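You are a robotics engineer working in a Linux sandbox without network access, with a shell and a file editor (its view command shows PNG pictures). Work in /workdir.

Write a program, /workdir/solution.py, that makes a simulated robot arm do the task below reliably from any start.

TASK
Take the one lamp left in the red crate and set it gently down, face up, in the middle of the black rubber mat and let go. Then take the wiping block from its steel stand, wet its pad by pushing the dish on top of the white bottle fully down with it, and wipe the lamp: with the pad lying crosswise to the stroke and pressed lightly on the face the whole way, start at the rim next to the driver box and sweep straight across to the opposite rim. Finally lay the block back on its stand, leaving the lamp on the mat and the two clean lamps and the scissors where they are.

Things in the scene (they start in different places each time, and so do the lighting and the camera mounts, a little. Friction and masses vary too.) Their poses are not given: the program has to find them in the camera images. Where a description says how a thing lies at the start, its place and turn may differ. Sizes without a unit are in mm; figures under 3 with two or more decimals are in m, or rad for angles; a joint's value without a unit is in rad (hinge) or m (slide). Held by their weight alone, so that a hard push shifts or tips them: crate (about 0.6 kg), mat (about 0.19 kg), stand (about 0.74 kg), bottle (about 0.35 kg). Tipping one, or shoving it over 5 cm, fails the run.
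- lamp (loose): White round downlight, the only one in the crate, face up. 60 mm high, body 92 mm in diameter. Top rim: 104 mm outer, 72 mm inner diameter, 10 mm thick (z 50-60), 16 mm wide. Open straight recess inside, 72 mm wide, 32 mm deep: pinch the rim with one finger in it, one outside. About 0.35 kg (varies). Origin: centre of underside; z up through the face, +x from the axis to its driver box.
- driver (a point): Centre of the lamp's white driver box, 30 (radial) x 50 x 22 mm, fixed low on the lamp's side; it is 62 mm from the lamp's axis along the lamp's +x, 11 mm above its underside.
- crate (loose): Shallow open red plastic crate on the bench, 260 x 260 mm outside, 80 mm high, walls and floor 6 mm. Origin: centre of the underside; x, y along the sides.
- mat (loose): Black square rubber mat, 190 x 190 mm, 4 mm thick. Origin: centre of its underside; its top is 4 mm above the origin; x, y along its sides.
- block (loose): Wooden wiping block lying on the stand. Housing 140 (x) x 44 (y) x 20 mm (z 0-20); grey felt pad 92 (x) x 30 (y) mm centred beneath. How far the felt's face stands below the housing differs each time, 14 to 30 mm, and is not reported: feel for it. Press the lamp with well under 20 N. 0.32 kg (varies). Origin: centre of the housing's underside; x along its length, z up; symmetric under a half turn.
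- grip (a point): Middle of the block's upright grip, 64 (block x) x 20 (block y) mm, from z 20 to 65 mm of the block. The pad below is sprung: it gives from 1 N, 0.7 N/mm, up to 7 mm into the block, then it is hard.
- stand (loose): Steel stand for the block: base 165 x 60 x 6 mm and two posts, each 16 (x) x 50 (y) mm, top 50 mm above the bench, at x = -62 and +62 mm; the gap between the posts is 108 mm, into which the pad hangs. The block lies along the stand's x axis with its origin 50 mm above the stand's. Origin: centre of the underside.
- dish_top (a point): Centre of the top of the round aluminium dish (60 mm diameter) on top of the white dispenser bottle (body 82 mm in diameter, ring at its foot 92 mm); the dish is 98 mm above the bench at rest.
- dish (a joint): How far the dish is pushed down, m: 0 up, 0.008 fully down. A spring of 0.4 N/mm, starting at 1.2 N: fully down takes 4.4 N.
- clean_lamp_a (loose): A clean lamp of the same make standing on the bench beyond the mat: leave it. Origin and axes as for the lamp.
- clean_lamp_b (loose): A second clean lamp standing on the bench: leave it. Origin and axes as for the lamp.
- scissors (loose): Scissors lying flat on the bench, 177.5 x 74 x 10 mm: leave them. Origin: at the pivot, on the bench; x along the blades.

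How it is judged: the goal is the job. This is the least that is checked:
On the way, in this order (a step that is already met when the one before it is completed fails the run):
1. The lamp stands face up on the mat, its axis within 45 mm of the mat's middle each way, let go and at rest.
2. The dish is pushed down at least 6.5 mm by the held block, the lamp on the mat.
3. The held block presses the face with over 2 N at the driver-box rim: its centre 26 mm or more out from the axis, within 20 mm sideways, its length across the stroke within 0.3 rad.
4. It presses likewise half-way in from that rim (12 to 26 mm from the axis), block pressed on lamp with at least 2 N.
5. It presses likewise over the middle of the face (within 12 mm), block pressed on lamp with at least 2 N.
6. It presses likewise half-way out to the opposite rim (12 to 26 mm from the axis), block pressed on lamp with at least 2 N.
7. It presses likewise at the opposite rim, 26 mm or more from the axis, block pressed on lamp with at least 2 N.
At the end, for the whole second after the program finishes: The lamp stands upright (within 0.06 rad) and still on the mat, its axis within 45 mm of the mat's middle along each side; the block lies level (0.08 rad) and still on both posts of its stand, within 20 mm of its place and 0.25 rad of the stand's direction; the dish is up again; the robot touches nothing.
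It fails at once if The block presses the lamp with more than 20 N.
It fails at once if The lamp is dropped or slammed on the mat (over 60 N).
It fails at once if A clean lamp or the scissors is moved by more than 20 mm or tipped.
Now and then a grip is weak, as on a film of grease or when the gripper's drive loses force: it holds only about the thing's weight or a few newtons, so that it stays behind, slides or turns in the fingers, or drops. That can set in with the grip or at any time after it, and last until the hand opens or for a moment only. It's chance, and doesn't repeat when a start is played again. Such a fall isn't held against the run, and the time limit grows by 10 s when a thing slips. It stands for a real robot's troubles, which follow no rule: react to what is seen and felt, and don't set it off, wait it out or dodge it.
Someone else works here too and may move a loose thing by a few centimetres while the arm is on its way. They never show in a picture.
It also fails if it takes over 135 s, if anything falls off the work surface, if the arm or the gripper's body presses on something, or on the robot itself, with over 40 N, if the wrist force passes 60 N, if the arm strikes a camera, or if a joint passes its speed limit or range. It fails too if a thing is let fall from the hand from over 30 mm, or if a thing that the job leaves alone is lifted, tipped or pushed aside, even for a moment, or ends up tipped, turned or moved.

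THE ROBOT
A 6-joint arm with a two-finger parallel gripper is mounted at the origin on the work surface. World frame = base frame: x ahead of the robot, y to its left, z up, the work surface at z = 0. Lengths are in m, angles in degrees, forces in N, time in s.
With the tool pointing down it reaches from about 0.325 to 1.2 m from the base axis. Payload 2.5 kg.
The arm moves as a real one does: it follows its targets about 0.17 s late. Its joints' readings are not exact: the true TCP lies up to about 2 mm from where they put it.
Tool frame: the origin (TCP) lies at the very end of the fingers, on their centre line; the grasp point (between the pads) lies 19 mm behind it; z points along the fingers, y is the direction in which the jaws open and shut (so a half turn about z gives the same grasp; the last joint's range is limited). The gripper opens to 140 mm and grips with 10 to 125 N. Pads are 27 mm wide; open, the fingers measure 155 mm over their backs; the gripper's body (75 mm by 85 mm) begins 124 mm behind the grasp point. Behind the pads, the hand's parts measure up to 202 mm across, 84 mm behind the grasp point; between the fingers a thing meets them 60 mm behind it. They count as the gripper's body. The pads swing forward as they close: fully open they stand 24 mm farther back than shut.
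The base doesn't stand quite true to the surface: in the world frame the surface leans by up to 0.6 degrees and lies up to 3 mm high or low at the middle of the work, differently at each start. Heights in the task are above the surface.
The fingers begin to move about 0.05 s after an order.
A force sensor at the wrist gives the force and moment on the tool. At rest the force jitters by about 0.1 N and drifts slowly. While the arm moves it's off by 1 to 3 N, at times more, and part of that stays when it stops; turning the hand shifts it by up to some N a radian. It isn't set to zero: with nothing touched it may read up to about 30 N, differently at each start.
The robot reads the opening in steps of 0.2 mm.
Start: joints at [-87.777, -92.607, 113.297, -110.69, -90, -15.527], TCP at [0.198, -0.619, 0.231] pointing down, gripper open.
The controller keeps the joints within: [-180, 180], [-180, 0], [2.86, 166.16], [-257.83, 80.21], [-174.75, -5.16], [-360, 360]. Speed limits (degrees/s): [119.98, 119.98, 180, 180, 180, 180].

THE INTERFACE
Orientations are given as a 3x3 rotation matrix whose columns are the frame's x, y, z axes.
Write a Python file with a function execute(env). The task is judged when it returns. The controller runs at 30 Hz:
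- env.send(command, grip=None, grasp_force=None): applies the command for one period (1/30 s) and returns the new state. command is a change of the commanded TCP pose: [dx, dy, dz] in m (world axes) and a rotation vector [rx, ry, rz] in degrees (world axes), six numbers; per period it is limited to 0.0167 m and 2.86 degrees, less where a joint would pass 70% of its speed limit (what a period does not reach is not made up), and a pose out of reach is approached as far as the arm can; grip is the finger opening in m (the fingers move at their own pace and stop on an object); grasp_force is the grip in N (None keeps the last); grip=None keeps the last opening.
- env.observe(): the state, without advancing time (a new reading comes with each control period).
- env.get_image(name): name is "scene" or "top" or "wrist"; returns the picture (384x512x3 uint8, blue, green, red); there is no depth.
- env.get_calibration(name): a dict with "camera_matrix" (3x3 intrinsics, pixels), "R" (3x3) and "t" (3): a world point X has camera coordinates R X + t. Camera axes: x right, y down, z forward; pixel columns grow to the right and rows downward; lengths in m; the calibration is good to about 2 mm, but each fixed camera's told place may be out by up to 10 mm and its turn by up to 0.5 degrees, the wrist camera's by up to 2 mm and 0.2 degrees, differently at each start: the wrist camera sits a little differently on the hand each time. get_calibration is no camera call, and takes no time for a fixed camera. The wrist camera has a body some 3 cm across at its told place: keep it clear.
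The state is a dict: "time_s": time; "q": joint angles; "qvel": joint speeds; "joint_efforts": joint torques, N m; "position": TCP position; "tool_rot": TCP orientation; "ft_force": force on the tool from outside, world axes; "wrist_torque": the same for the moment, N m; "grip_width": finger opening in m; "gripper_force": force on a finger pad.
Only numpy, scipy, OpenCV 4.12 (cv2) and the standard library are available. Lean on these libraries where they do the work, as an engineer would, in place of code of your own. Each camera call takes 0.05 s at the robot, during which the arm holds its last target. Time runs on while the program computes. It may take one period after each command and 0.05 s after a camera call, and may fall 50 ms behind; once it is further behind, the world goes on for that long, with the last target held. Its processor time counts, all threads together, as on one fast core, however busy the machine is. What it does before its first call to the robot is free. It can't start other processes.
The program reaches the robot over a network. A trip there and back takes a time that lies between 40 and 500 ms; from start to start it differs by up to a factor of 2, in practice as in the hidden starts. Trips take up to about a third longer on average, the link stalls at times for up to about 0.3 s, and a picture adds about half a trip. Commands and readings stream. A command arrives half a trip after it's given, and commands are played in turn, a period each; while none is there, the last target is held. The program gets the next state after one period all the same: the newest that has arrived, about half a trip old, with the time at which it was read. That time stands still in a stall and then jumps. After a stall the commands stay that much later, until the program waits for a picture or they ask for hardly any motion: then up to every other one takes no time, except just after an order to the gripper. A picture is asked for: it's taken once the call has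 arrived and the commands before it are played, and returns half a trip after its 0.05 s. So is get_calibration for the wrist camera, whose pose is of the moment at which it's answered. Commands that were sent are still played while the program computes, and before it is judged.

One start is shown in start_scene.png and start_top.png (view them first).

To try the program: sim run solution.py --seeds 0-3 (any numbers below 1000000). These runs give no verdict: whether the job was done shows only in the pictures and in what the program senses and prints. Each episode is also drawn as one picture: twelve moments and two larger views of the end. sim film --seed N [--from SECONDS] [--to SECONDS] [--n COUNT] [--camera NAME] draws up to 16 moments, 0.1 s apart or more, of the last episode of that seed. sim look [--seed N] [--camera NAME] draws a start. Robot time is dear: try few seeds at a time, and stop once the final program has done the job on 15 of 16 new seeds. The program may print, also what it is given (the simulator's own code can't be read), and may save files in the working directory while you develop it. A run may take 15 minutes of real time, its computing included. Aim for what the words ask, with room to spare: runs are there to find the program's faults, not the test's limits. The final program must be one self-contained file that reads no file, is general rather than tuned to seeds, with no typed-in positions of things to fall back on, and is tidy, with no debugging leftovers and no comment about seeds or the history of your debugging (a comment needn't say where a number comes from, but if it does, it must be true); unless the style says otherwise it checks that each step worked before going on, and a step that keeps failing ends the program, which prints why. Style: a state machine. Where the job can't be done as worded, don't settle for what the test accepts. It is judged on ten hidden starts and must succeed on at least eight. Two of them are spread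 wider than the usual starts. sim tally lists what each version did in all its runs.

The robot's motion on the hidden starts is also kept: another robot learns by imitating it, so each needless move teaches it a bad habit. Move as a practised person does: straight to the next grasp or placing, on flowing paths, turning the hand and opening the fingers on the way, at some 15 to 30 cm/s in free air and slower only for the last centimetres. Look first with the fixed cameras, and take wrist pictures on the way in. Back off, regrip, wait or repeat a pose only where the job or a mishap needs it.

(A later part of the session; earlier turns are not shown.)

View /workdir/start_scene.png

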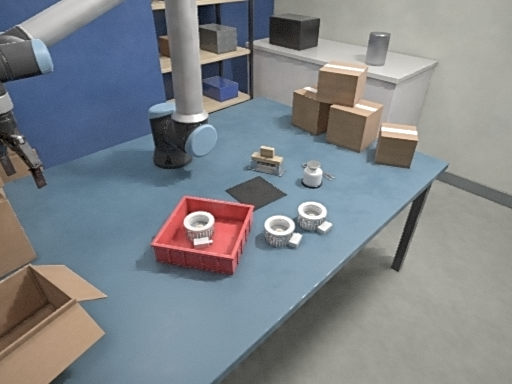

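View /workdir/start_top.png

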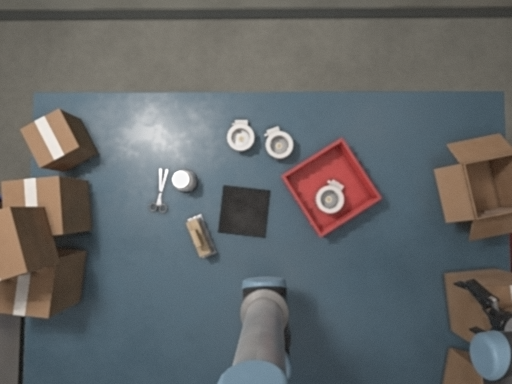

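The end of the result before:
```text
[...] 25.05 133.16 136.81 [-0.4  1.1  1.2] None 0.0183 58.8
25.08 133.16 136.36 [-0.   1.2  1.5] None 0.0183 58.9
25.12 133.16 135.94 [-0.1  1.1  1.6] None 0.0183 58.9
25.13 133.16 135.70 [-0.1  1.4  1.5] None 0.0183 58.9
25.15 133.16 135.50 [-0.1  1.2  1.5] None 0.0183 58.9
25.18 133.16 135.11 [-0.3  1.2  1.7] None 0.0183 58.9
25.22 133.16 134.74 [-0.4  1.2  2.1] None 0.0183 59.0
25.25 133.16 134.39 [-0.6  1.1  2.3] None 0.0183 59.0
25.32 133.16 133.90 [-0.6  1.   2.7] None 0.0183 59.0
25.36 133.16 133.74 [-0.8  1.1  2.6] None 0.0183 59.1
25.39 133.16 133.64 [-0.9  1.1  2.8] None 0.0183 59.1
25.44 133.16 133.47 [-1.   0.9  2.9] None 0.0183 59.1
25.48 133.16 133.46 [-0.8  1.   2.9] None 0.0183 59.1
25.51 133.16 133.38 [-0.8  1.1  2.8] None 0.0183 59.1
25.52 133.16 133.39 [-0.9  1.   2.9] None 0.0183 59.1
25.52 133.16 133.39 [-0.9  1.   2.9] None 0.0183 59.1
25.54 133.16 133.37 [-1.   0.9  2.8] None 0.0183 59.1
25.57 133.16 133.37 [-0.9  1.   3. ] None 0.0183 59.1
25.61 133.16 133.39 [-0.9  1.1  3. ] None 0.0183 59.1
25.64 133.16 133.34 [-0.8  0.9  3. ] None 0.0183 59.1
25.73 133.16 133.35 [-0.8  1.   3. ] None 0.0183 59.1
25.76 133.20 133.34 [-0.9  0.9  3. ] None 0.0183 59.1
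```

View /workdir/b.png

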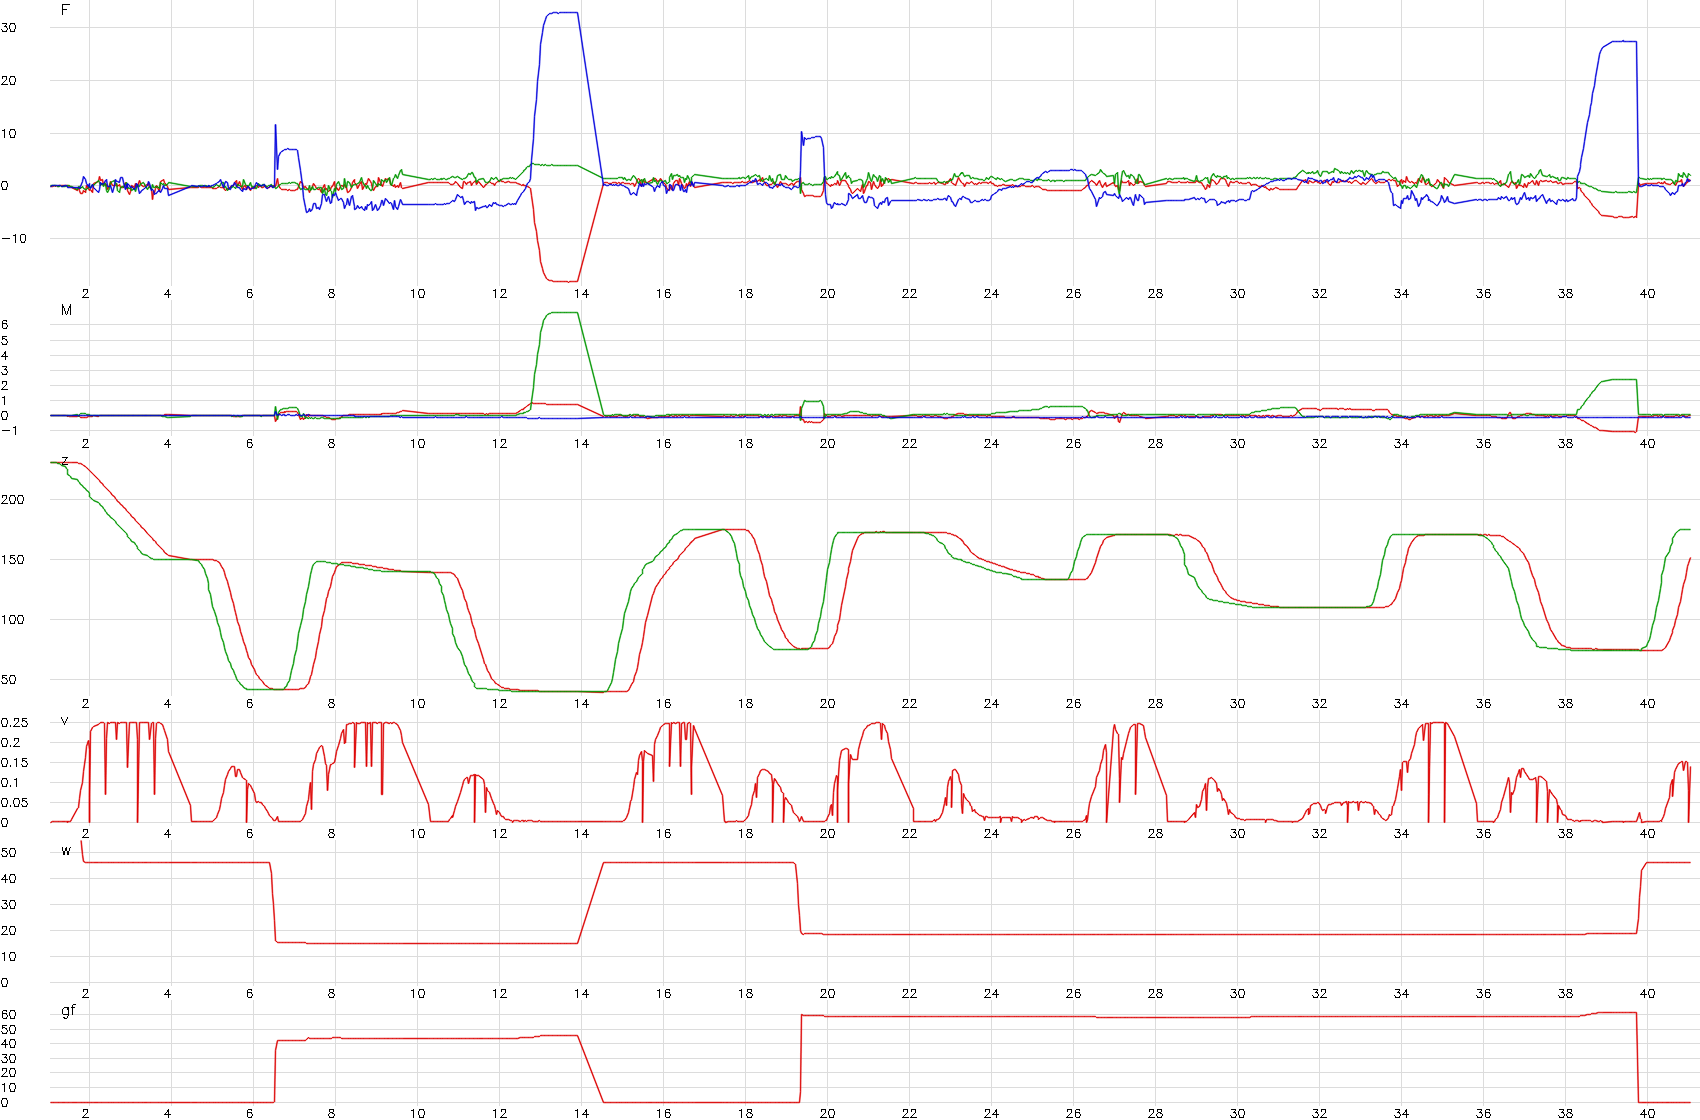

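```bash
cd /workdir; cat > solution.py <<'E'
"""Set the lamp on the mat, wet the wiping block, wipe the lamp and put the block back.

Things are found by matching their outlines: roughly in the top camera's picture, then
closely in a wrist picture on the way in. Heights of contact are found by feel.

A pose is (x, y, z, yaw, pitch, roll); the hand's pitch and roll are zero when it points
straight down. Lengths are in m, angles in rad, forces in N.
"""
from collections import Counter, deque, namedtuple

import cv2
import numpy as np
from scipy.ndimage import convolve1d, maximum_filter
from scipy.optimize import least_squares
from scipy.spatial.transform import Rotation

cv2.setNumThreads(1)

LAMP_HEIGHT, RIM_OUTER, RIM_INNER = 0.060, 0.052, 0.036
CRATE_HALF, CRATE_HEIGHT, CRATE_WALL = 0.130, 0.080, 0.006
MAT_HALF, MAT_THICKNESS = 0.095, 0.004
STAND_HEIGHT, HOUSING_HEIGHT = 0.050, 0.020
PAD_SHORTEST, PAD_LONGEST = 0.014, 0.030
PAD_PRELOAD, PAD_RATE, PAD_TRAVEL = 1.0, 700.0, 0.007
DISH_HEIGHT = 0.098
DISH_PRELOAD, DISH_RATE, DISH_TRAVEL, DISH_FULL_FORCE = 1.2, 400.0, 0.008, 4.4


# ---------------------------------------------------------------- poses

def level(xy, z, yaw=0.0):
    return np.array([xy[0], xy[1], z, yaw, 0.0, 0.0])


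def at_height(pose, z):
    return np.r_[pose[:2], z, pose[3:]]


def raised(pose, rise):
    return at_height(pose, pose[2] + rise)


def heading(angle):
    return np.array([np.cos(angle), np.sin(angle)])


def nearest(yaw, to, period=np.pi):
    """The angle closest to `to` among those a whole number of periods from `yaw`."""
    return yaw + period * np.round((to - yaw) / period)


def axes(pose):
    return Rotation.from_euler("ZYX", pose[3:]).as_matrix()


def pose_of(position, rotation, yaw_near):
    yaw, pitch, roll = Rotation.from_matrix(rotation).as_euler("ZYX")
    return np.r_[position, nearest(yaw, yaw_near, 2 * np.pi), pitch, roll]


def placed(points, pose):
    """World coordinates of points given in a thing's frame."""
    return points @ axes(pose).T + pose[:3]


def composed(frame, pose):
    return pose_of(placed(pose[:3], frame), axes(frame) @ axes(pose), frame[3] + pose[3])


def inverse(pose):
    return pose_of(-pose[:3] @ axes(pose), axes(pose).T, -pose[3])


def relative(pose, frame):
    return composed(inverse(frame), pose)


def apart(a, b):
    return np.linalg.norm(a[:2] - b[:2])


def tilt(pose):
    return np.hypot(pose[4], pose[5])


# ---------------------------------------------------------------- seeing

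# A level edge: points, outward normals, and whether the inside is brighter (+1), darker (-1)
# or may be either (0). `drop` is the height of the upright wall below the edge.
Edge = namedtuple("Edge", "points normals sign drop")
# `colour` weighs blue, green and red into the channel in which the thing stands out.
Shape = namedtuple("Shape", "edges colour")
Sighting = namedtuple("Sighting", "pose score")


def circle(radius, z, sign=0, drop=0.0):
    normals = np.c_[heading(np.linspace(0, 2 * np.pi, 90, endpoint=False)).T, np.zeros(90)]
    return Edge(radius * normals + [0, 0, z], normals, sign, drop)


def rectangle(length, width, z, sign=0, drop=0.0, x=0.0, sides=(0, 1, 2, 3)):
    points, normals = [], []
    for side in sides:
        out, along = (length, width) if side % 2 == 0 else (width, length)
        steps = np.linspace(-1, 1, max(5, int(along / 0.004))) * (along / 2 - 0.002)
        frame = axes(level((0, 0), 0, side * np.pi / 2))
        points += [frame @ [out / 2, step, 0] + [x, 0, z] for step in steps]
        normals += [frame[:, 0]] * len(steps)
    return Edge(np.array(points), np.array(normals), sign, drop)


def prism(edge):
    return np.vstack([edge.points, edge.points * [1, 1, 0]])


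GREY, BLUISH, REDDISH, WOODEN = (0.11, 0.59, 0.30), (0.6, 0.4, 0), (0, -1, 1), (-1.2, 0.9, 0.3)
LAMP = Shape([circle(RIM_OUTER, LAMP_HEIGHT, 1), circle(RIM_INNER, LAMP_HEIGHT, -1)], BLUISH)
DRIVER = Shape([rectangle(0.030, 0.050, 0.022, 1, x=0.062, sides=(0, 1, 3))], BLUISH)
CRATE = Shape([rectangle(2 * CRATE_HALF, 2 * CRATE_HALF, CRATE_HEIGHT, 1, CRATE_HEIGHT)], REDDISH)
MAT = Shape([rectangle(2 * MAT_HALF, 2 * MAT_HALF, MAT_THICKNESS, -1, MAT_THICKNESS)], BLUISH)
BLOCK = Shape([rectangle(0.140, 0.044, HOUSING_HEIGHT, 1, HOUSING_HEIGHT)], WOODEN)
STAND = Shape([rectangle(0.165, 0.060, 0.006)]
              + [rectangle(0.016, 0.050, STAND_HEIGHT, x=x) for x in (-0.062, 0.062)], GREY)
BOTTLE_BODY = Shape([circle(0.041, 0.060, 1, 0.052)], GREY)
BOTTLE = Shape(BOTTLE_BODY.edges + [circle(0.030, DISH_HEIGHT)], GREY)
SOLIDS = {"lamp": [prism(LAMP.edges[0]), prism(rectangle(0.030, 0.070, 0.022, x=0.062))],
          "block": [prism(rectangle(0.142, 0.046, HOUSING_HEIGHT)), prism(rectangle(0.064, 0.020, 0.065))]}

WORK_CENTRE, WORK_REACH = (0.57, 0.0), (0.36, 0.58)


class View:
    """A picture with its camera, and a mask of what isn't hidden by nearer things."""

    def __init__(self, image, camera_matrix, R, t):
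        self.image = image.astype(np.float32)
        self.K, self.R, self.t = camera_matrix, R, t
        self.eye = -R.T @ t
        self.clear = np.zeros(image.shape[:2], np.float32)
        self.clear[3:-3, 3:-3] = 1

    def project(self, points):
        p = (points @ self.R.T + self.t) @ self.K.T
        return p[..., :2] / p[..., 2:]

    def without(self, solids, pose):
        """The same view with convex solids, lying at `pose`, masked out."""
        view = View(self.image, self.K, self.R, self.t)
        view.clear = self.clear.copy()
        for corners in solids:
            hull = cv2.convexHull(self.project(placed(corners, pose)).round().astype(np.int32))
            cv2.fillConvexPoly(view.clear, hull, 0)
            cv2.polylines(view.clear, [hull], True, 0, 5)
        return view

    @staticmethod
    def sample(layer, pixels):
        return cv2.remap(layer, pixels.astype(np.float32), None, cv2.INTER_LINEAR)

    def outline(self, edge, pose):
        """An edge's points as seen from here: where its wall faces the camera, the wall's foot."""
        eye = (self.eye - pose[:3]) @ axes(pose)
        facing = np.sum((eye - edge.points) * edge.normals, 1) > 0
        return edge.points - np.outer(facing, [0, 0, edge.drop])

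    def search(self, shape, centre, reach, z, yaws=(0.0,), cell=0.002, count=1):
        """The best places of a level shape within `reach` of `centre`, by correlating edge directions."""
        rim = int(max(np.hypot(*e.points[:, :2].T).max() for e in shape.edges) / cell) + 6
        half = np.round(np.broadcast_to(reach, 2) / cell).astype(int) + rim
        x, y = np.meshgrid(*[centre[i] + cell * np.arange(-half[i], half[i] + 1) for i in (0, 1)])
        channel = self.image @ np.float32(shape.colour)
        fields = []
        for edge in shape.edges:
            pixels = self.project(np.dstack([x, y, np.full_like(x, z + edge.points[0, 2])]))
            plan = cv2.GaussianBlur(self.sample(channel, pixels), (0, 0), 0.9)
            clear = cv2.erode(self.sample(self.clear, pixels), np.ones((3, 3)))
            slope = (cv2.Sobel(plan, -1, 1, 0) + 1j * cv2.Sobel(plan, -1, 0, 1)) / 8
            slope *= clear / (np.abs(slope) + 4)
            field = -edge.sign * slope if edge.sign else slope ** 2   # squared, opposite slopes match alike
            fields.append((field.real.copy(), field.imag.copy(), clear))
        x, y = x[rim:-rim, rim:-rim], y[rim:-rim, rim:-rim]
        stride = 1 + sum(len(e.points) for e in shape.edges) // 50
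        scores = []
        for yaw in yaws:
            pose = level(centre, z, yaw)
            match, seen, total = np.zeros(x.shape, np.float32), np.zeros(x.shape, np.float32), 0
            for edge, (field_x, field_y, clear) in zip(shape.edges, fields):
                rays = placed(self.outline(edge, pose), pose)[::stride] - self.eye
                spots = self.eye + rays * (z + edge.points[0, 2] - self.eye[2]) / rays[:, 2:]
                cells = np.clip(np.round((spots - pose[:3]) / cell).astype(int) + rim, 0, 2 * rim)
                normals = (edge.normals[::stride] @ axes(pose).T @ [1, 1j, 0]) ** (1 if edge.sign else 2)
                for (u, v, _), normal in zip(cells, normals):
                    window = np.s_[v:v + x.shape[0], u:u + x.shape[1]]
                    cv2.scaleAdd(field_x[window], normal.real, match, match)
                    cv2.scaleAdd(field_y[window], normal.imag, match, match)
                    seen += clear[window]
                total += len(cells)
            scores.append(match / np.maximum(seen, 0.4 * total))
        best, which = np.max(scores, 0), np.argmax(scores, 0)
        peaks = zip(*np.nonzero(best == maximum_filter(best, int(0.08 / cell))))
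        peaks = sorted(peaks, key=lambda p: -best[p])[:count]
        return [Sighting(level((x[p], y[p]), z, yaws[which[p]]), best[p]) for p in peaks]

    def fit(self, shape, start, slack, windows=(4, 3, 2)):
        """Refine a pose on sub-pixel edges, sought within ever narrower windows (in pixels).

        `slack` is how far each figure of the pose may be out (0: fixed). The score is the
        share of the visible outline that lies on an edge in the picture.
        """
        spread = np.diag(slack)[np.array(slack) > 0]
        channel = cv2.GaussianBlur(self.image @ np.float32(shape.colour), (0, 0), 0.7)
        tangents = np.cross([0, 0, 1], np.vstack([e.normals for e in shape.edges]))
        signs = np.concatenate([np.full(len(e.points), e.sign) for e in shape.edges])[:, None]
        change = np.zeros(len(spread))
        for window in windows:
            pose = start + change @ spread
            points = np.vstack([self.outline(e, pose) for e in shape.edges])
            pixels = self.project(placed(points, pose))
            along = self.project(placed(points + 0.001 * tangents, pose)) - pixels
            across = along[:, ::-1] * [-1, 1] / np.hypot(*along.T)[:, None]
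            offsets = np.arange(-window - 1, window + 1.1, 0.5)
            rays = pixels[:, None] + offsets[:, None] * across[:, None]
            profile = self.sample(channel, rays)
            fall = profile[:, :-2] - profile[:, 2:]
            fall = np.where(signs == 0, np.abs(fall), signs * fall)
            peak = fall[:, 1:-1].argmax(1) + 1
            before, top, after = (fall[np.arange(len(fall)), peak + k] for k in (-1, 0, 1))
            visible = self.sample(self.clear, rays).min(1) > 0.99
            good = visible & (top > 3) & (top >= before) & (top >= after)
            if good.sum() < 8:
                return Sighting(start, 0.0)
            shift = offsets[peak + 1] + 0.25 * (before - after) / np.minimum(before - 2 * top + after, -1e-6)
            found = (pixels + shift[:, None] * across)[good]

            def misfit(amount):
                return np.sum((self.project(placed(points[good], start + amount @ spread)) - found) * across[good], 1)

            change = least_squares(lambda amount: np.r_[misfit(amount), 0.7 * amount], change, f_scale=0.5,
                                   loss="soft_l1" if window > 3 else "cauchy", max_nfev=10).x
        on_edge = np.sum(np.abs(misfit(change)) < 1.0)
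        return Sighting(start + change @ spread, on_edge / max(visible.sum(), 0.3 * len(points)))

    def driver(self, lamp):
        """A lamp's pose with its yaw turned to the driver box, and how clearly the box is seen."""
        view = self.without([circle(RIM_OUTER - 0.002, LAMP_HEIGHT).points], lamp)
        channel = self.image @ np.float32(DRIVER.colour)
        edge = DRIVER.edges[0]
        poses = [level(lamp, lamp[2], yaw) for yaw in np.radians(np.arange(0, 360, 3))]
        step = max(0.002, 1.3 * np.linalg.norm(self.eye - lamp[:3]) / self.K[0, 0])
        inside, outside = (self.project(np.array([placed(edge.points + k * edge.normals, pose) for pose in poses]))
                           for k in (-step, step))
        seen = self.sample(view.clear, inside) * self.sample(self.clear, outside)
        contrast = self.sample(channel, inside) - self.sample(channel, outside)
        scores = np.sum(seen * contrast / (np.abs(contrast) + 20), 1) / np.maximum(seen.sum(1), len(edge.points) / 2)
        return Sighting(view.fit(DRIVER, poses[scores.argmax()], (0, 0, 0, 0.05, 0, 0), (3, 2)).pose, scores.max())

    def everything(self):
        """Rough sightings of the things by name, and the clean lamps' poses, from the top camera."""
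        def find(shape, z, period=0.01, count=1):
            found = self.search(shape, WORK_CENTRE, WORK_REACH, z, np.arange(0, period, 0.105), 0.004, count)
            return [Sighting(self.fit(shape, s.pose, (0.005, 0.005, 0, 0.1, 0, 0), (2, 2)).pose, s.score)
                    for s in found]

        seen = {"crate": find(CRATE, 0.0, np.pi / 2)[0], "mat": find(MAT, 0.0, np.pi / 2)[0],
                "block": find(BLOCK, STAND_HEIGHT, np.pi)[0]}
        lamps = sorted(find(LAMP, CRATE_WALL, count=3), key=lambda s: apart(s.pose, seen["crate"].pose))
        seen["lamp"] = Sighting(self.driver(lamps[0].pose).pose, lamps[0].score)
        seen["bottle"] = max(find(BOTTLE_BODY, 0.0, count=5), key=lambda s: s.score * all(
            apart(s.pose, other.pose) > 0.06 for other in [*lamps, seen["block"]]))
        return seen, [s.pose for s in lamps[1:]]


def finger_solids(opening):
    """The two fingers with their linkages, as convex solids in the hand's frame."""
    w = opening / 2
    pad = [(w, 0.0), (w + 0.009, 0.0), (w, 0.06), (w + 0.012, 0.06)]
    link = [(w, 0.058), (w + 0.018, 0.058), (w + 0.030, 0.085), (0.060, 0.14), (0.004, 0.14)]
    return [np.array([[x, side * y, z] for y, z in part for x in (-0.013, 0.013)])
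            for part in (pad, link) for side in (-1, 1)]


# ---------------------------------------------------------------- moving and feeling

PERIOD = 1 / 30
FAST, BRISK, NEAR, SLOW = 0.25, 0.18, 0.12, 0.06
TURN_RATE = np.radians(65)
BLEND = np.hanning(17) / np.hanning(17).sum()
INNER_REACH = 0.335
DELAY = 0.75            # allowed for a command to show in the readings
POINTING_DOWN = np.diag([1.0, -1.0, -1.0])

Reading = namedtuple("Reading", "time position lift")


class Mishap(Exception):
    """A step didn't work and should be tried again."""


class Fatal(Exception):
    """The job can't go on."""


class Arm:
    """Smooth moves, moves that end on contact, and the cameras."""

    def __init__(self, env):
        self.env = env
        self.readings = deque(maxlen=300)
        self.target, self.stride = np.zeros(6), np.zeros(6)
        self.read(env.observe())
        self.target = level(self.pose, self.pose[2], self.pose[3])
        self.orders = {}
        self.watch = None
        self.unloaded = self.lift()
        # Asking for the wrist camera's pose costs a network trip: ask once and carry it with the hand.
        told = env.get_calibration("wrist")
        self.mount = told["camera_matrix"], told["R"] @ axes(self.pose), told["R"] @ self.pose[:3] + told["t"]

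    def read(self, state):
        self.state = state
        self.pose = pose_of(state["position"], state["tool_rot"] @ POINTING_DOWN, self.target[3])
        if not self.readings or state["time_s"] > self.readings[-1].time:
            self.readings.append(Reading(state["time_s"], self.pose[:3], state["ft_force"][2]))

    def recent(self, count):
        return list(self.readings)[-count:]

    def lift(self, count=3):
        """The upward force on the tool, with the sensor's bias, over the last few readings."""
        return np.median([r.lift for r in self.recent(count)])

    def grip(self, opening, force=None):
        """Order the fingers along with the next command."""
        self.orders = {"grip": opening, "grasp_force": force}

    def step(self, target):
        turn = Rotation.from_matrix(axes(target) @ axes(self.target).T).as_rotvec(degrees=True)
        state = self.env.send(np.r_[target[:3] - self.target[:3], turn], **self.orders)
        self.target, self.stride, self.orders = target, target - self.target, {}
        self.read(state)
        if self.watch:
            self.watch()

    def hold(self, seconds, until=lambda: False):
        for _ in range(round(seconds / PERIOD)):
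            if until():
                break
            self.step(self.target)
        return until()

    def brake(self):
        while np.abs(self.stride).max() > 0.0005:
            self.step(self.target + 0.7 * self.stride)

    def path(self, *legs):
        """Targets, one a period, along legs of (pose, speed), with corners and ends rounded off."""
        poses, times = [self.target], [0.0]
        for pose, speed in legs:
            change = pose - poses[-1]
            times.append(times[-1] + max(np.linalg.norm(change[:3]) / speed,
                                         np.linalg.norm(change[3:]) / TURN_RATE, 1e-6))
            poses.append(pose)
        margin = (len(BLEND) // 2 - 1) * PERIOD
        clock = np.arange(PERIOD - margin, times[-1] + margin + PERIOD, PERIOD)
        straight = np.column_stack([np.interp(clock, times, column) for column in np.transpose(poses)])
        least = min(INNER_REACH, np.hypot(*poses[0][:2]), np.hypot(*poses[-1][:2]))
        straight[:, :2] *= np.maximum(1, least / np.hypot(*straight[:, :2].T))[:, None]
        return convolve1d(straight, BLEND, axis=0, mode="nearest")

    def glide(self, *legs):
        for target in self.path(*legs):
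            self.step(target)

    def travel(self, goal, clear):
        """Rise to the height `clear` if below it, and go on to the goal in the same sweep."""
        rise = [(at_height(self.target, clear), BRISK)] if self.target[2] < clear - 0.005 else []
        self.glide(*rise, (goal, FAST))

    def feel(self, legs, top, bottom, speed, force):
        """Follow `legs`, go down to the height `top`, then creep on until `force` is met.

        Readings come late, so below `top` the target never runs far ahead of them.
        Returns the force reading in free air; it is a Mishap to reach `bottom` untouched.
        """
        start, free = self.pose[:3], [self.lift(1)]

        def touching():
            if len(free) < 12 and np.linalg.norm(self.pose[:3] - start) < 0.001:
                free.append(self.lift(1))
            creeping = self.pose[2] < top + 0.002
            return self.lift() - np.median(free) > (force if creeping else force + 4.0)

        end = legs[-1][0]
        for target in self.path(*legs, (at_height(end, top), SLOW), (at_height(end, bottom), speed)):
            self.hold(2.0, lambda: touching() or target[2] > min(self.pose[2], top) - speed * DELAY)
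            if touching():
                break
            self.step(target)
        if not self.hold(1.0, touching):
            raise Mishap("nothing was felt where it should be")
        return np.median(free)

    def sprung_height(self, free, give, force, count):
        """The height at which a spring, whose `give` under a force is known, would push back with `force`."""
        return np.median([r.position[2] + give(r.lift - free) for r in self.recent(count)]) - give(force)

    def press(self, free, give, force, enough, speed):
        """Go on into a spring, aiming at `force`, until `enough` is felt."""
        for _ in range(round(5.0 / PERIOD)):
            if self.lift(4) - free > enough:
                return
            wanted = self.sprung_height(free, give, force, 4) - self.target[2]
            self.step(raised(self.target, np.clip(0.3 * wanted, -speed * PERIOD, speed * PERIOD)))
        raise Mishap(f"pressing reached only {self.lift(4) - free:.1f} N")

    def picture(self, camera):
        image = self.env.get_image(camera)
        self.read(self.env.observe())
        if self.watch:
            self.watch()
        return image

    def top_view(self):
        return View(self.picture("top"), **self.env.get_calibration("top"))

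    def wrist_view(self):
        """The wrist camera's view, once the arm has caught up with its target, with the fingers masked out."""
        self.hold(0.15)
        image = self.picture("wrist")
        camera_matrix, R, t = self.mount
        R = R @ axes(self.pose).T
        view = View(image, camera_matrix, R, t - R @ self.pose[:3])
        return view.without(finger_solids(self.state["grip_width"]), self.pose)


def give_on_lamp(force):
    """How far the pad gives under a force."""
    return np.clip((force - PAD_PRELOAD) / PAD_RATE, 0.0, PAD_TRAVEL)


def give_on_dish(force):
    """How far the pad and the dish give together."""
    return give_on_lamp(force) + np.clip((force - DISH_PRELOAD) / DISH_RATE, 0.0, DISH_TRAVEL)


# ---------------------------------------------------------------- the job

OPENING, GRIP_FORCE = 0.046, 60.0
RIM_GRIP_RADIUS, RIM_GRIP_DEPTH = 0.044, 0.022
BLOCK_GRIP_HEIGHT = HOUSING_HEIGHT + 0.007
HEADROOM = 0.018
SET_DOWN_SPEED = 0.0016
WET_FORCE, WIPE_FORCE, LEAST_WIPE_FORCE = 5.4, 3.9, 2.3
STROKE_RADIUS, STROKE_SPEED = 0.042, 0.05
MAT_TOLERANCE, STAND_TOLERANCE = 0.030, 0.012
MAX_TRIES = 4

SHAPES = {"lamp": LAMP, "crate": CRATE, "mat": MAT, "block": BLOCK, "stand": STAND, "bottle": BOTTLE}


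class Job:
    """The state machine. Each state is a method that checks its own work and raises a Mishap
    if it went wrong; `next_state` chooses from what is in the hand and what has been done."""

    def __init__(self, env):
        self.arm = Arm(env)
        self.pose, self.clean_lamps = {}, []
        self.top_errors, self.rough = [np.zeros(2)], set()
        self.lost = set()
        self.holding, self.held, self.regrip = None, None, False
        self.pad = None
        self.lamp_placed = self.wet = self.wiped = False
        self.block_home = True
        self.failures, self.tries = Counter(), 0

    def next_state(self):
        if not self.pose:
            return self.survey
        if self.holding == "lamp":
            return self.place_lamp
        if self.holding == "block":
            if self.wiped or self.regrip or not self.lamp_placed:
                return self.return_block
            return self.wipe if self.wet else self.wet_pad
        if not self.block_home:
            return self.pick_block
        if not self.lamp_placed:
            return self.pick_lamp
        return None if self.wiped else self.pick_block

    def run(self):
        while state := self.next_state():
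            name = state.__name__
            self.tries = self.failures[name]
            try:
                self.say(f"{name}: {state()}")
            except Mishap as mishap:
                self.say(f"{name} failed: {mishap}")
                self.failures[name] += 1
                if self.failures[name] == MAX_TRIES:
                    return self.say(f"stopped: {name} failed {MAX_TRIES} times")
                watch, self.arm.watch = self.arm.watch, None
                self.arm.brake()
                self.arm.watch = watch
            except Fatal as reason:
                return self.say(f"stopped: {reason}")
        self.say("done")

    def say(self, text):
        print(f"{self.arm.state['time_s']:5.1f} s  {text}")

    # ---- looking

    def expected(self, name):
        """Where a thing should be, allowing for the top camera's error as far as it has shown."""
        pose = self.pose[name].copy()
        if name in self.rough and len(self.top_errors) > 2:
            pose[:2] += np.median(self.top_errors, 0)
        return pose

    def locate(self, view, name, least, height_slack=0.003):
        """Find a thing near its expected place in a wrist view."""
        shape, guess = SHAPES[name], self.expected(name)
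        swing = 0.0 if name in ("lamp", "bottle") else 0.42
        yaws = guess[3] + np.arange(-swing, swing + 0.01, 0.07)
        rough = view.search(shape, guess, 0.075, guess[2], yaws)[0]
        close = view.fit(shape, rough.pose, (0.005, 0.005, height_slack, 0.1 if swing else 0, 0, 0))
        print("        ", name, np.round((close.pose - guess)[:4] * 1000, 1), round(close.pose[2] * 1000, 1), f"{rough.score:.2f} {close.score:.2f}") #DBG
        if close.score < least:
            raise Mishap(f"the {name} isn't seen where it should be")
        if name in self.rough:
            self.top_errors.append(close.pose[:2] - self.pose[name][:2])
            self.rough.remove(name)
        self.pose[name] = close.pose
        return close.pose

    def locate_lamp(self, view, least):
        lamp = self.locate(view, "lamp", least)
        with_driver, clarity = view.driver(lamp)
        print("         driver", round(nearest(with_driver[3], lamp[3], 2 * np.pi) - lamp[3], 3), round(clarity, 2)) #DBG
        if clarity > 0.45:
            self.pose["lamp"] = with_driver
        return self.pose["lamp"]

    def recover(self, view, name, heights):
        """Find a thing that has left the hand: at any turn, on any support, perhaps leaning."""
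        shape, guess = SHAPES[name], self.pose[name]
        yaws = (guess[3],) if name == "lamp" else self.arm.target[3] + np.arange(-1.57, 1.57, 0.105)
        rough = [s for z in heights for s in view.search(shape, guess, 0.16, z, yaws, 0.003, 2)
                 if name != "lamp" or all(apart(s.pose, other) > 0.06 for other in self.clean_lamps)]
        slack = (0.005, 0.005, 0.015, 0 if name == "lamp" else 0.1, 0.02, 0.02)
        best = max((view.fit(shape, s.pose, slack, (8, 5, 3, 2)) for s in rough), key=lambda s: s.score, default=None)
        print("         recover", best) #DBG
        if not best or best.score < 0.7:
            raise Mishap(f"the {name} isn't seen lying upright")
        self.pose[name] = level(best.pose, best.pose[2], best.pose[3])
        self.lost.remove(name)

    def view_past_load(self):
        """A wrist view without the held thing, after checking how that sits in the fingers."""
        arm, name = self.arm, self.holding
        view = arm.wrist_view()
        slack = (0.005, 0.005, 0.005, 0.02 if name == "block" else 0, 0.05, 0.05)
        seen = view.fit(SHAPES[name], composed(arm.pose, self.held), slack, (12, 6, 3, 2))
        held = relative(seen.pose, arm.pose)
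        print("         held", np.round(1000 * (held - self.held), 1), round(seen.score, 2), "load %.1f" % (arm.unloaded - arm.lift(1))) #DBG
        if seen.score > 0.6 and (np.linalg.norm(held[:3] - self.held[:3]) > 0.008 or tilt(held - self.held) > 0.12):
            self.say(f"the {name} has shifted in the fingers")
            self.held = held
        return view.without(SOLIDS[name], seen.pose)

    def beside(self, pose):
        """A pose short of `pose`, to the side from which the hand comes, where the block doesn't hide it."""
        across = heading(pose[3] + np.pi / 2)
        distance = np.copysign(0.075 + 0.03 * self.tries, across @ (self.arm.target - pose)[:2])
        return level(pose[:2] + distance * across, pose[2], pose[3])

    # ---- holding

    def hand_for(self, pose):
        """The hand's pose that brings the held thing to `pose`."""
        return composed(pose, inverse(self.held))

    def watch_grip(self):
        arm, name = self.arm, self.holding
        if arm.state["grip_width"] < 0.008:
            self.pose[name] = composed(arm.pose, self.held)
            self.lost.add(name)
            self.holding = arm.watch = None
            raise Mishap(f"the {name} slipped out of the fingers")

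    def take(self, name, grasp, above):
        """Go down from `above` the thing, with the fingers on either side of the grasp, and close them."""
        arm = self.arm
        arm.glide((at_height(grasp, above), BRISK), (raised(grasp, 0.015), NEAR), (grasp, SLOW))
        arm.hold(0.1)
        for opening in np.linspace(OPENING, 0.012, 9)[1:]:
            arm.grip(opening, GRIP_FORCE)
            arm.step(arm.target)
        arm.grip(0.0)
        arm.hold(2.0, lambda: arm.state["gripper_force"] > 0.5 or arm.state["grip_width"] < 0.008)
        arm.hold(0.1)
        width = arm.state["grip_width"]
        if not 0.011 < width < 0.026:
            raise Mishap(f"the fingers closed to {1000 * width:.0f} mm")
        self.holding, self.held = name, relative(self.pose[name], grasp)
        arm.watch = self.watch_grip
        return f"gripped at {1000 * width:.1f} mm"

    def set_down(self, pose, clear, doubt):
        """Lower the held thing on to its support, whose height is known within `doubt`, and let go."""
        arm = self.arm
        goal = self.hand_for(pose)
        legs = [(at_height(goal, min(clear, arm.target[2])), BRISK), (raised(goal, 0.015), NEAR)]
        arm.feel(legs, goal[2] + doubt, goal[2] - 0.012, SET_DOWN_SPEED, 1.2)
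        print("         touch %.1f lead %.1f" % (1000 * (arm.pose[2] - goal[2]), 1000 * (arm.pose[2] - arm.target[2]))) #DBG
        self.pose[self.holding] = at_height(pose, pose[2] + arm.pose[2] - goal[2])
        self.holding = arm.watch = None
        arm.grip(OPENING)
        arm.step(at_height(arm.target, arm.pose[2]))
        arm.hold(0.2)

    def rim_grasp(self, yaw_wanted):
        """The hand's pose on the rim: in line with the driver box, where the surroundings leave room."""
        lamp, crate = self.expected("lamp"), self.expected("crate")
        outer_finger = np.array([[RIM_GRIP_RADIUS + OPENING / 2 + 0.010, y, 0] for y in (-0.014, 0.014)])
        options = []
        for side in np.radians(np.arange(-180, 180, 15)):
            outward = lamp[3] + side
            finger = placed(outer_finger, level(lamp, 0, outward))
            out = np.abs(placed(finger, inverse(crate)))[:, :2].max(1)
            inside = np.abs(relative(lamp, crate)[:2]).max() < CRATE_HALF
            room = min(CRATE_HALF - CRATE_WALL - out.max() if inside else out.min() - CRATE_HALF,
                       *(apart(corner, other) - RIM_OUTER for corner in finger for other in self.clean_lamps))
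            yaw = nearest(outward + np.pi / 2, yaw_wanted)
            cost = abs(np.sin(side)) + 0.05 * abs(side) + 0.3 * abs(yaw - yaw_wanted) + 200 * max(0.012 - room, 0)
            spot = lamp[:2] + RIM_GRIP_RADIUS * heading(outward)
            options.append((cost, level(spot, lamp[2] + LAMP_HEIGHT - RIM_GRIP_DEPTH, yaw)))
        return min(options, key=lambda option: option[0])[1]

    def carrying_height(self):
        """The hand's height at which the pad passes over the dish, the tallest thing around."""
        return DISH_HEIGHT + HEADROOM + (self.pad or PAD_LONGEST) - self.held[2]

    def off_centre(self):
        return np.abs(relative(self.pose["lamp"], self.pose["mat"])[:2]).max()

    # ---- states

    def survey(self):
        seen, self.clean_lamps = self.arm.top_view().everything()
        missing = [name for name, sighting in seen.items() if sighting.score < 0.4]
        if missing:
            raise Mishap(f"the top camera doesn't show the {', '.join(missing)}")
        self.pose = {name: sighting.pose for name, sighting in seen.items()}
        self.rough = set(self.pose)
        return "found " + ", ".join(self.pose)

    def pick_lamp(self):
        arm = self.arm
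        hover = CRATE_HEIGHT + 0.04
        arm.grip(OPENING)
        if "lamp" in self.lost:
            arm.travel(level(self.pose["lamp"], 0.19, arm.target[3]), hover)
            view = arm.wrist_view()
            self.recover(view, "lamp", [MAT_THICKNESS])
        else:
            halfway = (arm.target[3] + nearest(self.pose["block"][3], 0.0)) / 2
            arm.travel(at_height(self.rim_grasp(halfway), hover + 0.04 * self.tries), hover)
            view = arm.wrist_view()
            self.locate(view, "crate", 0.0, 0.0)
        self.locate_lamp(view, 0.6)
        return self.take("lamp", self.rim_grasp(arm.target[3]), CRATE_HEIGHT + 0.015)

    def place_lamp(self):
        arm = self.arm
        yaw = nearest(self.pose["block"][3], arm.target[3]) + self.held[3]
        clear = CRATE_HEIGHT + HEADROOM - self.held[2]
        above = self.hand_for(level(self.expected("mat"), CRATE_HEIGHT + 0.01, yaw))
        arm.travel(raised(above, 0.04 * self.tries), clear + 0.005)
        mat = self.locate(self.view_past_load(), "mat", 0.6)
        self.set_down(level(mat, mat[2] + MAT_THICKNESS, yaw), clear - 0.03, 0.0035)
        view = arm.wrist_view()
        self.lost.add("lamp")
        lamp = self.locate_lamp(view, 0.5)
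        self.lost.remove("lamp")
        self.locate(view.without(SOLIDS["lamp"], lamp), "mat", 0.0, 0.0)
        if self.off_centre() > MAT_TOLERANCE:
            raise Mishap("the lamp isn't in the middle of the mat")
        self.lamp_placed = True
        return f"{1000 * self.off_centre():.0f} mm from the mat's middle"

    def pick_block(self):
        arm = self.arm
        clear = STAND_HEIGHT + 0.075
        arm.grip(OPENING)
        if "block" in self.lost:
            arm.travel(level(self.pose["block"], 0.22, arm.target[3]), clear + 0.06)
            self.recover(arm.wrist_view(), "block", [0.02, STAND_HEIGHT, 0.08, 0.11])
            block = self.pose["block"]
        else:
            self.pose["block"][3] = nearest(self.pose["block"][3], arm.target[3])
            arm.travel(at_height(self.expected("block"), 0.165 + 0.04 * self.tries), clear)
            block = self.locate(arm.wrist_view(), "block", 0.6)
            if self.block_home:
                self.pose["stand"] = raised(block, -STAND_HEIGHT)
        self.block_home = self.regrip = False
        return self.take("block", raised(block, BLOCK_GRIP_HEIGHT), block[2] + 0.085)

    def wet_pad(self):
        arm = self.arm
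        yaw = (arm.target[3] + nearest(self.pose["lamp"][3] + np.pi / 2, arm.target[3])) / 2
        clear = self.carrying_height()
        arm.travel(self.beside(level(self.expected("bottle"), clear, yaw)), clear)
        self.pose["bottle"][2] = (self.pose["stand"][2] + self.pose["mat"][2]) / 2
        bottle = self.locate(self.view_past_load(), "bottle", 0.45, 0.0)
        goal = self.hand_for(level(bottle, bottle[2] + DISH_HEIGHT, yaw))
        top = goal[2] + PAD_LONGEST + 0.003
        free = arm.feel([(at_height(goal, top + 0.008), BRISK)], top, goal[2] + PAD_SHORTEST - 0.022, 0.013, 1.4)
        arm.press(free, give_on_dish, WET_FORCE, DISH_FULL_FORCE + 0.4, 0.013)
        self.pad = arm.sprung_height(free, give_on_dish, 0.0, 4) - goal[2]
        self.wet = True
        return f"dish pushed with {arm.lift() - free:.1f} N; the pad stands {1000 * self.pad:.0f} mm proud"

    def wipe(self):
        arm = self.arm
        clear, lamp = self.carrying_height(), self.pose["lamp"]
        above = level(lamp, clear, nearest(lamp[3] + np.pi / 2, arm.target[3]))
        arm.travel(self.beside(above) if self.tries else above, clear)
        view = self.view_past_load()
        lamp = self.locate_lamp(view, 0.55)
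        self.locate(view.without(SOLIDS["lamp"], lamp), "mat", 0.0, 0.0)
        if self.off_centre() > MAT_TOLERANCE + 0.01:
            self.lamp_placed = self.wet = False
            raise Mishap("the lamp has left the middle of the mat")
        yaw = nearest(lamp[3] + np.pi / 2, arm.target[3])
        start, end = (self.hand_for(level(lamp[:2] + k * heading(lamp[3]), lamp[2] + LAMP_HEIGHT + self.pad, yaw))
                      for k in (STROKE_RADIUS, -STROKE_RADIUS))
        free = arm.feel([(raised(start, 0.018), NEAR)], start[2] + 0.004, start[2] - 0.02, 0.007, 1.1)
        print("         touch %.1f" % (1000 * (arm.sprung_height(free, give_on_lamp, 0, 3) - start[2]))) #DBG
        arm.press(free, give_on_lamp, WIPE_FORCE, WIPE_FORCE - 1.0, 0.007)
        forces = []

        def stroke(target):
            wanted = arm.sprung_height(free, give_on_lamp, WIPE_FORCE, 9) - arm.target[2]
            arm.step(at_height(target, arm.target[2] + np.clip(0.1 * wanted, -0.0002, 0.0002)))
            forces.append(arm.lift(5) - free)

        for target in arm.path((at_height(end, arm.target[2]), STROKE_SPEED)):
            stroke(target)
        for _ in range(round(1.0 / PERIOD)):
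            if apart(arm.pose, end) < 0.005:
                break
            stroke(end)
        if min(forces) < LEAST_WIPE_FORCE:
            raise Mishap(f"the pad pressed with only {min(forces):.1f} N")
        self.wiped = True
        return f"swept with {min(forces):.1f} to {max(forces):.1f} N"

    def return_block(self):
        arm = self.arm
        clear, before = self.carrying_height(), self.pose["stand"]
        before[3] = nearest(before[3], arm.target[3] + self.held[3])
        arm.travel(self.beside(at_height(before, clear)), clear)
        stand = self.locate(self.view_past_load(), "stand", 0.5, 0.0)
        if apart(stand, before) < 0.005 and abs(stand[3] - before[3]) < 0.06:
            stand = self.pose["stand"] = before
        self.set_down(raised(stand, STAND_HEIGHT), clear - 0.015, 0.002)
        arm.glide((level(arm.target, 0.165, arm.target[3]), BRISK))
        self.lost.add("block")
        block = self.locate(arm.wrist_view(), "block", 0.6)
        self.lost.remove("block")
        if apart(block, stand) > STAND_TOLERANCE or abs(block[2] - stand[2] - STAND_HEIGHT) > 0.008:
            raise Mishap("the block doesn't lie on its stand")
        self.block_home = True
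        return f"{1000 * apart(block, stand):.0f} mm from its place"


def execute(env):
    Job(env).run()
E
sed -i 's/^cat part_vision.py part_robot.py > solution.py; //' go.sh; bash go.sh 2-7
```

```text
seed 2: ran (42.64 s, 0.68 s of it while the program computed)
  peaks (forces smoothed over 0.04 s; joint_speed as a share of its limit): {'wrist_N': 9.02, 'joint_speed': 0.24}; upsets: ['mat was moved 19 mm at 13.0 s']
      0.7 s  survey: found crate, mat, block, lamp, bottle
             crate [ -3.3  -2.5   0.  -15.2] 0.0 0.79 0.29
             lamp [-10.6  -0.4  -7.2   0. ] -1.2 0.78 0.92
             driver 0.018 0.86
      6.1 s  pick_lamp: gripped at 15.1 mm
      7.0 s  place_lamp failed: the lamp slipped out of the fingers
             recover Sighting(pose=array([ 0.50947729, -0.31369115,  0.00104653,  0.71594247, -0.00338563,
            0.00130207]), score=np.float64(0.9240506329113924))
             lamp [-0.1 -0.2  0.1  0. ] 1.1 0.87 0.93
             driver -0.0 0.87
     11.1 s  pick_lamp: gripped at 14.4 mm
             held [ -3.1   1.2  -2.5   0.  -26.2  19.1] 0.87 load 4.5
             mat [ 8.6 -8.7 -4.8  5.4] -4.8 0.85 1.00
             touch 2.9 lead 0.6
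             lamp [-2.8  0.7 -2.3  0. ] -0.2 0.73 0.78
             driver -0.034 0.76
             mat [-0.5 -2.4  0.  -3.5] -4.8 0.85 0.93
     16.8 s  place_lamp: 3 mm from the mat's middle
             block [-12.   -0.8  -4.    4.7] 46.0 0.82 1.00
     21.3 s  pick_block: gripped at 18.5 mm
             held [ 0.3 -1.1  0.4 -0.5 12.5  3. ] 1.0 load 3.2
             bottle [-10.8  -0.9   0.    0. ] -4.4 0.64 0.78
     26.1 s  wet_pad: dish pushed with 5.2 N; the pad stands 31 mm proud
             held [ 0.2 -1.2 -0.3  0.8 20.3  4. ] 1.0 load 3.1
             lamp [ 0.8 -2.7 -0.6  0. ] -0.8 0.49 0.72
             driver -0.003 0.88
             mat [ 0.6 -3.   0.   0.8] -4.8 0.84 0.97
             touch -2.2
     34.3 s  wipe: swept with 3.0 to 4.3 N
             held [ 0.3 -1.1  0.2  0.3 15.3  2.3] 1.0 load 3.0
             stand [0.2 1.  0.  7. ] -4.0 0.46 0.70
             touch 0.5 lead 0.6
             block [ 0.1 -1.2  0.7 -0.9] 47.2 0.82 1.00
     41.2 s  return_block: 1 mm from its place
     41.2 s  done
seed 3: ran (42.92 s, 0.42 s of it while the program computed)
  peaks (forces smoothed over 0.04 s; joint_speed as a share of its limit): {'wrist_N': 23.58, 'joint_speed': 0.27}; upsets: ['mat was moved 25 mm at 8.3 s']
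      0.8 s  survey: found crate, mat, block, lamp, bottle
             crate [ 6.7 16.3  0.  14.7] 0.0 0.83 0.47
             lamp [-0.   7.6 -7.7  0. ] -1.7 0.74 0.92
             driver 0.015 0.83
      6.2 s  pick_lamp: gripped at 14.2 mm
             held [ -1.2   0.9   0.3   0.  -14.7  -5.6] 0.89 load 4.2
             mat [-14.6  23.3  -5.6   0.4] -5.6 0.82 1.00
             touch -0.9 lead 0.8
             lamp [-1.4  0.5  0.4  0. ] -2.1 0.83 0.85
             driver -0.016 0.67
             mat [ 0.1 -1.9  0.  -0.1] -5.6 0.83 0.95
     15.3 s  place_lamp: 2 mm from the mat's middle
             block [-0.1 -5.3 -2.8 -1. ] 47.2 0.80 0.99
     20.3 s  pick_block: gripped at 18.3 mm
             held [-0.3 -0.6 -0.3 -0.2 -1.9  3.1] 1.0 load 3.1
             bottle [-1.8 -4.6  0.   0. ] -4.2 0.57 0.69
     26.1 s  wet_pad: dish pushed with 4.9 N; the pad stands 26 mm proud
             held [-0.3 -0.5 -0.5 -0.8 -1.3  3.5] 1.0 load 3.2
             lamp [-1.8  0.7 -0.1  0. ] -2.2 0.35 0.72
             driver -0.013 0.86
             mat [-1.9  0.4  0.   0.2] -5.6 0.84 1.00
             touch 0.2
     33.6 s  wipe: swept with 3.0 to 4.4 N
             held [-0.3 -0.6  0.   0.1 -5.5  0.9] 1.0 load 3.1
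             stand [ -1.5   1.5   0.  -19.5] -2.8 0.49 0.78
             touch 0.3 lead 0.7
             block [-0.4  0.   1.1 -4.7] 48.7 0.80 0.99
     41.4 s  return_block: 0 mm from its place
     41.4 s  done
seed 4: ran (40.25 s, 0.42 s of it while the program computed)
  peaks (forces smoothed over 0.04 s; joint_speed as a share of its limit): {'wrist_N': 8.49, 'joint_speed': 0.25}
      0.8 s  survey: found crate, mat, block, lamp, bottle
             crate [24.2  1.4  0.  17.4] 0.0 0.69 0.81
             lamp [ 9.9 -5.8 -1.6  0. ] 4.4 0.84 0.92
             driver -0.252 0.81
      6.2 s  pick_lamp: gripped at 14.4 mm
             held [ -3.7  -1.6  -0.8  -0.  -12.1 -32.8] 0.85 load 3.5
             mat [-3.2 -0.1 -1.7 10.9] -1.7 0.82 0.97
             touch 0.1 lead 0.7
             lamp [-1.2 -2.3  0.4  0. ] 2.8 0.76 0.75
             driver -0.017 0.77
             mat [-0.8 -2.3  0.  -0.4] -1.7 0.83 0.94
     14.3 s  place_lamp: 0 mm from the mat's middle
             block [-4.2 -0.5 -0.3 17.9] 49.7 0.79 1.00
     19.1 s  pick_block: gripped at 18.5 mm
             held [ 0.5 -1.1 -0.6  3.3  5.6 -0.2] 1.0 load 3.0
             bottle [ 0.2 -2.   0.   0. ] -1.0 0.61 0.64
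     24.8 s  wet_pad: dish pushed with 5.0 N; the pad stands 23 mm proud
             held [ 0.5 -1.1 -0.5  6.   6.4  3.4] 1.0 load 2.9
             lamp [-0.8 -1.9 -2.6  0. ] 0.2 0.65 0.78
             driver 0.0 0.87
             mat [ 0.2 -2.2  0.   2.7] -1.7 0.83 0.97
             touch 3.4
     31.7 s  wipe: swept with 3.2 to 4.4 N
             held [ 0.5 -0.8 -0.5 -0.2 -1.7  7.5] 1.0 load 2.9
             stand [-2.9 -1.2  0.  -1.2] -0.3 0.45 0.89
             touch 0.3 lead 0.7
             block [ 0.8 -0.5  1.1  1.2] 51.1 0.79 1.00
     38.7 s  return_block: 1 mm from its place
     38.7 s  done
seed 5: ran (41.39 s, 0.33 s of it while the program computed)
  peaks (forces smoothed over 0.04 s; joint_speed as a share of its limit): {'wrist_N': 5.99, 'joint_speed': 0.35}
      0.9 s  survey: found crate, mat, block, lamp, bottle
             crate [ 6.4  2.4  0.  -0.4] 0.0 0.83 0.35
             lamp [ 5.1 -3.9 -7.6  0. ] -1.6 0.83 0.96
             driver -0.056 0.81
      6.4 s  pick_lamp: gripped at 15.3 mm
             held [ -1.3  -2.9  -1.8  -0.  -35.8 -18.5] 0.71 load 2.6
             mat [-3.3  0.2 -3.5  2.7] -3.5 0.82 1.00
             touch 0.4 lead 0.7
             lamp [-0.  -2.8 -1.1  0. ] -0.2 0.75 0.75
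             driver -0.065 0.8
             mat [-0.9 -2.5  0.   6.1] -3.5 0.84 0.98
     13.4 s  place_lamp: 1 mm from the mat's middle
             block [-6.4 -0.2 -1.   6.5] 49.0 0.78 1.00
     18.6 s  pick_block: gripped at 18.5 mm
             held [ 1.2 -1.4 -0.4  4.1 16.6  6. ] 1.0 load 3.5
             bottle [-2.3 -4.6  0.   0. ] -2.2 0.66 0.66
     23.3 s  wet_pad: dish pushed with 4.9 N; the pad stands 29 mm proud
             held [ 1.1 -1.3  0.   2.3 11.3  6.1] 1.0 load 3.5
             lamp [  1.1 -22.1  -1.    0. ] -1.2 0.41 0.22
     25.6 s  wipe failed: the lamp isn't seen where it should be
             held [ 1.1 -1.3  0.5  0.3  3.4 -1. ] 1.0 load 3.5
             lamp [ 0.2 -0.6  0.5  0. ] 0.3 0.73 0.92
             driver -0.008 0.27
             mat [ 0.1 -0.7  0.  -0.3] -3.5 0.84 1.00
             touch -1.3
     32.5 s  wipe: swept with 3.1 to 4.4 N
             held [ 1.2 -1.2  0.   1.  10.1  4.8] 1.0 load 3.7
             stand [ -0.3  -0.8   0.  -14.3] -1.0 0.49 0.71
             touch 0.3 lead 0.5
             block [ 0.6 -1.4  1.3 -2.4] 50.5 0.78 1.00
     39.9 s  return_block: 2 mm from its place
     39.9 s  done
seed 6: ran (41.93 s, 0.57 s of it while the program computed)
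  peaks (forces smoothed over 0.04 s; joint_speed as a share of its limit): {'wrist_N': 7.15, 'joint_speed': 0.35}
      0.9 s  survey: found crate, mat, block, lamp, bottle
             crate [16.4  2.   0.   2.1] 0.0 0.62 0.70
             lamp [ 3.   2.1 -0.4  0. ] 5.6 0.72 0.84
             driver -0.01 0.84
      7.1 s  pick_lamp: gripped at 14.0 mm
             held [ -3.3   1.7  -0.1   0.  -45.2  29.2] 0.81 load 4.4
             mat [-1.1  3.9 -0.3 -7.5] -0.3 0.85 1.00
             touch 1.4 lead 0.7
             lamp [-1.3  0.1 -0.6  0. ] 4.6 0.80 0.78
             driver 0.002 0.64
             mat [-0.2 -3.3  0.   9.1] -0.3 0.85 0.98
     13.9 s  place_lamp: 4 mm from the mat's middle
             block [0.8 0.9 1.7 4.4] 51.7 0.80 1.00
     18.8 s  pick_block: gripped at 19.7 mm
             held [ 0.3 -1.2 -1.2  1.1 18.6  2.7] 1.0 load 2.9
             bottle [-2.4 -0.2  0.   0. ] 0.7 0.76 0.74
     24.7 s  wet_pad: dish pushed with 5.0 N; the pad stands 26 mm proud
             held [ 0.4 -1.3 -1.4  5.2 21.2  3.1] 1.0 load 3.2
             lamp [ 3.1 -1.9 -1.3  0. ] 3.2 0.52 0.67
             driver 0.006 0.84
             mat [ 3.3 -1.9  0.   0.1] -0.3 0.86 1.00
             touch -0.9
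     32.7 s  wipe: swept with 3.2 to 4.8 N
             held [ 0.3 -1.3 -1.4  2.  28.8  1.5] 1.0 load 3.0
             stand [  1.7   2.4   0.  -18.9] 1.7 0.48 0.79
             touch 0.4 lead 0.8
             block [ 0.3 -0.7 -0.3  0.9] 51.8 0.80 1.00
     40.3 s  return_block: 1 mm from its place
     40.3 s  done
seed 7: ran (37.68 s, 0.53 s of it while the program computed)
  peaks (forces smoothed over 0.04 s; joint_speed as a share of its limit): {'wrist_N': 8.26, 'joint_speed': 0.29}
      0.6 s  survey: found crate, mat, block, lamp, bottle
             crate [ 9.7 -0.9  0.  -0.6] 0.0 0.82 0.81
             lamp [-0.3  3.8 -6.   0. ] 0.0 0.75 0.91
             driver 0.021 0.85
      5.7 s  pick_lamp: gripped at 14.9 mm
             held [ -2.6   2.3   0.4   0.  -38.9  23.9] 0.9 load 4.6
             mat [-0.1  5.5 -1.8  7. ] -1.8 0.85 1.00
             touch 1.0 lead 0.4
             lamp [-2.2  0.2 -0.2  0. ] 3.0 0.87 0.83
             driver -0.072 0.72
             mat [-0.  -2.2  0.  -7.7] -1.8 0.85 1.00
     12.9 s  place_lamp: 2 mm from the mat's middle
             block [ 0.8  2.1  1.8 -4.3] 51.8 0.80 1.00
     17.1 s  pick_block: gripped at 18.3 mm
             held [-0.3 -0.6 -0.3  1.9 -6.5 -1.8] 1.0 load 2.9
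             bottle [ 0.7 -3.9  0.   0. ] 0.0 0.65 0.70
     22.4 s  wet_pad: dish pushed with 4.9 N; the pad stands 26 mm proud
             held [-0.3 -0.5 -0.7  4.5 -1.9  3.4] 1.0 load 2.7
             lamp [-1.3 -1.6 -3.3  0. ] -0.4 0.56 0.83
             driver 0.069 0.8
             mat [-1.2 -1.2  0.   1.7] -1.8 0.84 1.00
             touch 2.0
     29.4 s  wipe: swept with 2.9 to 4.1 N
             held [-0.2 -0.5 -0.5  1.   4.9  2.2] 1.0 load 3.0
             stand [ 1.7  0.1  0.  30. ] 1.8 0.47 0.79
             touch 0.3 lead 0.6
             block [-0.2 -0.2 -0.6  2.2] 51.5 0.80 1.00
     36.2 s  return_block: 0 mm from its place
     36.2 s  done
seed 2 drawn, picture: /workdir/pics/film_30_2.png
seed 3 drawn, picture: /workdir/pics/film_30_3.png
seed 4 drawn, picture: /workdir/pics/film_30_4.png
seed 5 drawn, picture: /workdir/pics/film_30_5.png
seed 6 drawn, picture: /workdir/pics/film_30_6.png
seed 7 drawn, picture: /workdir/pics/film_30_7.png
6 run
```

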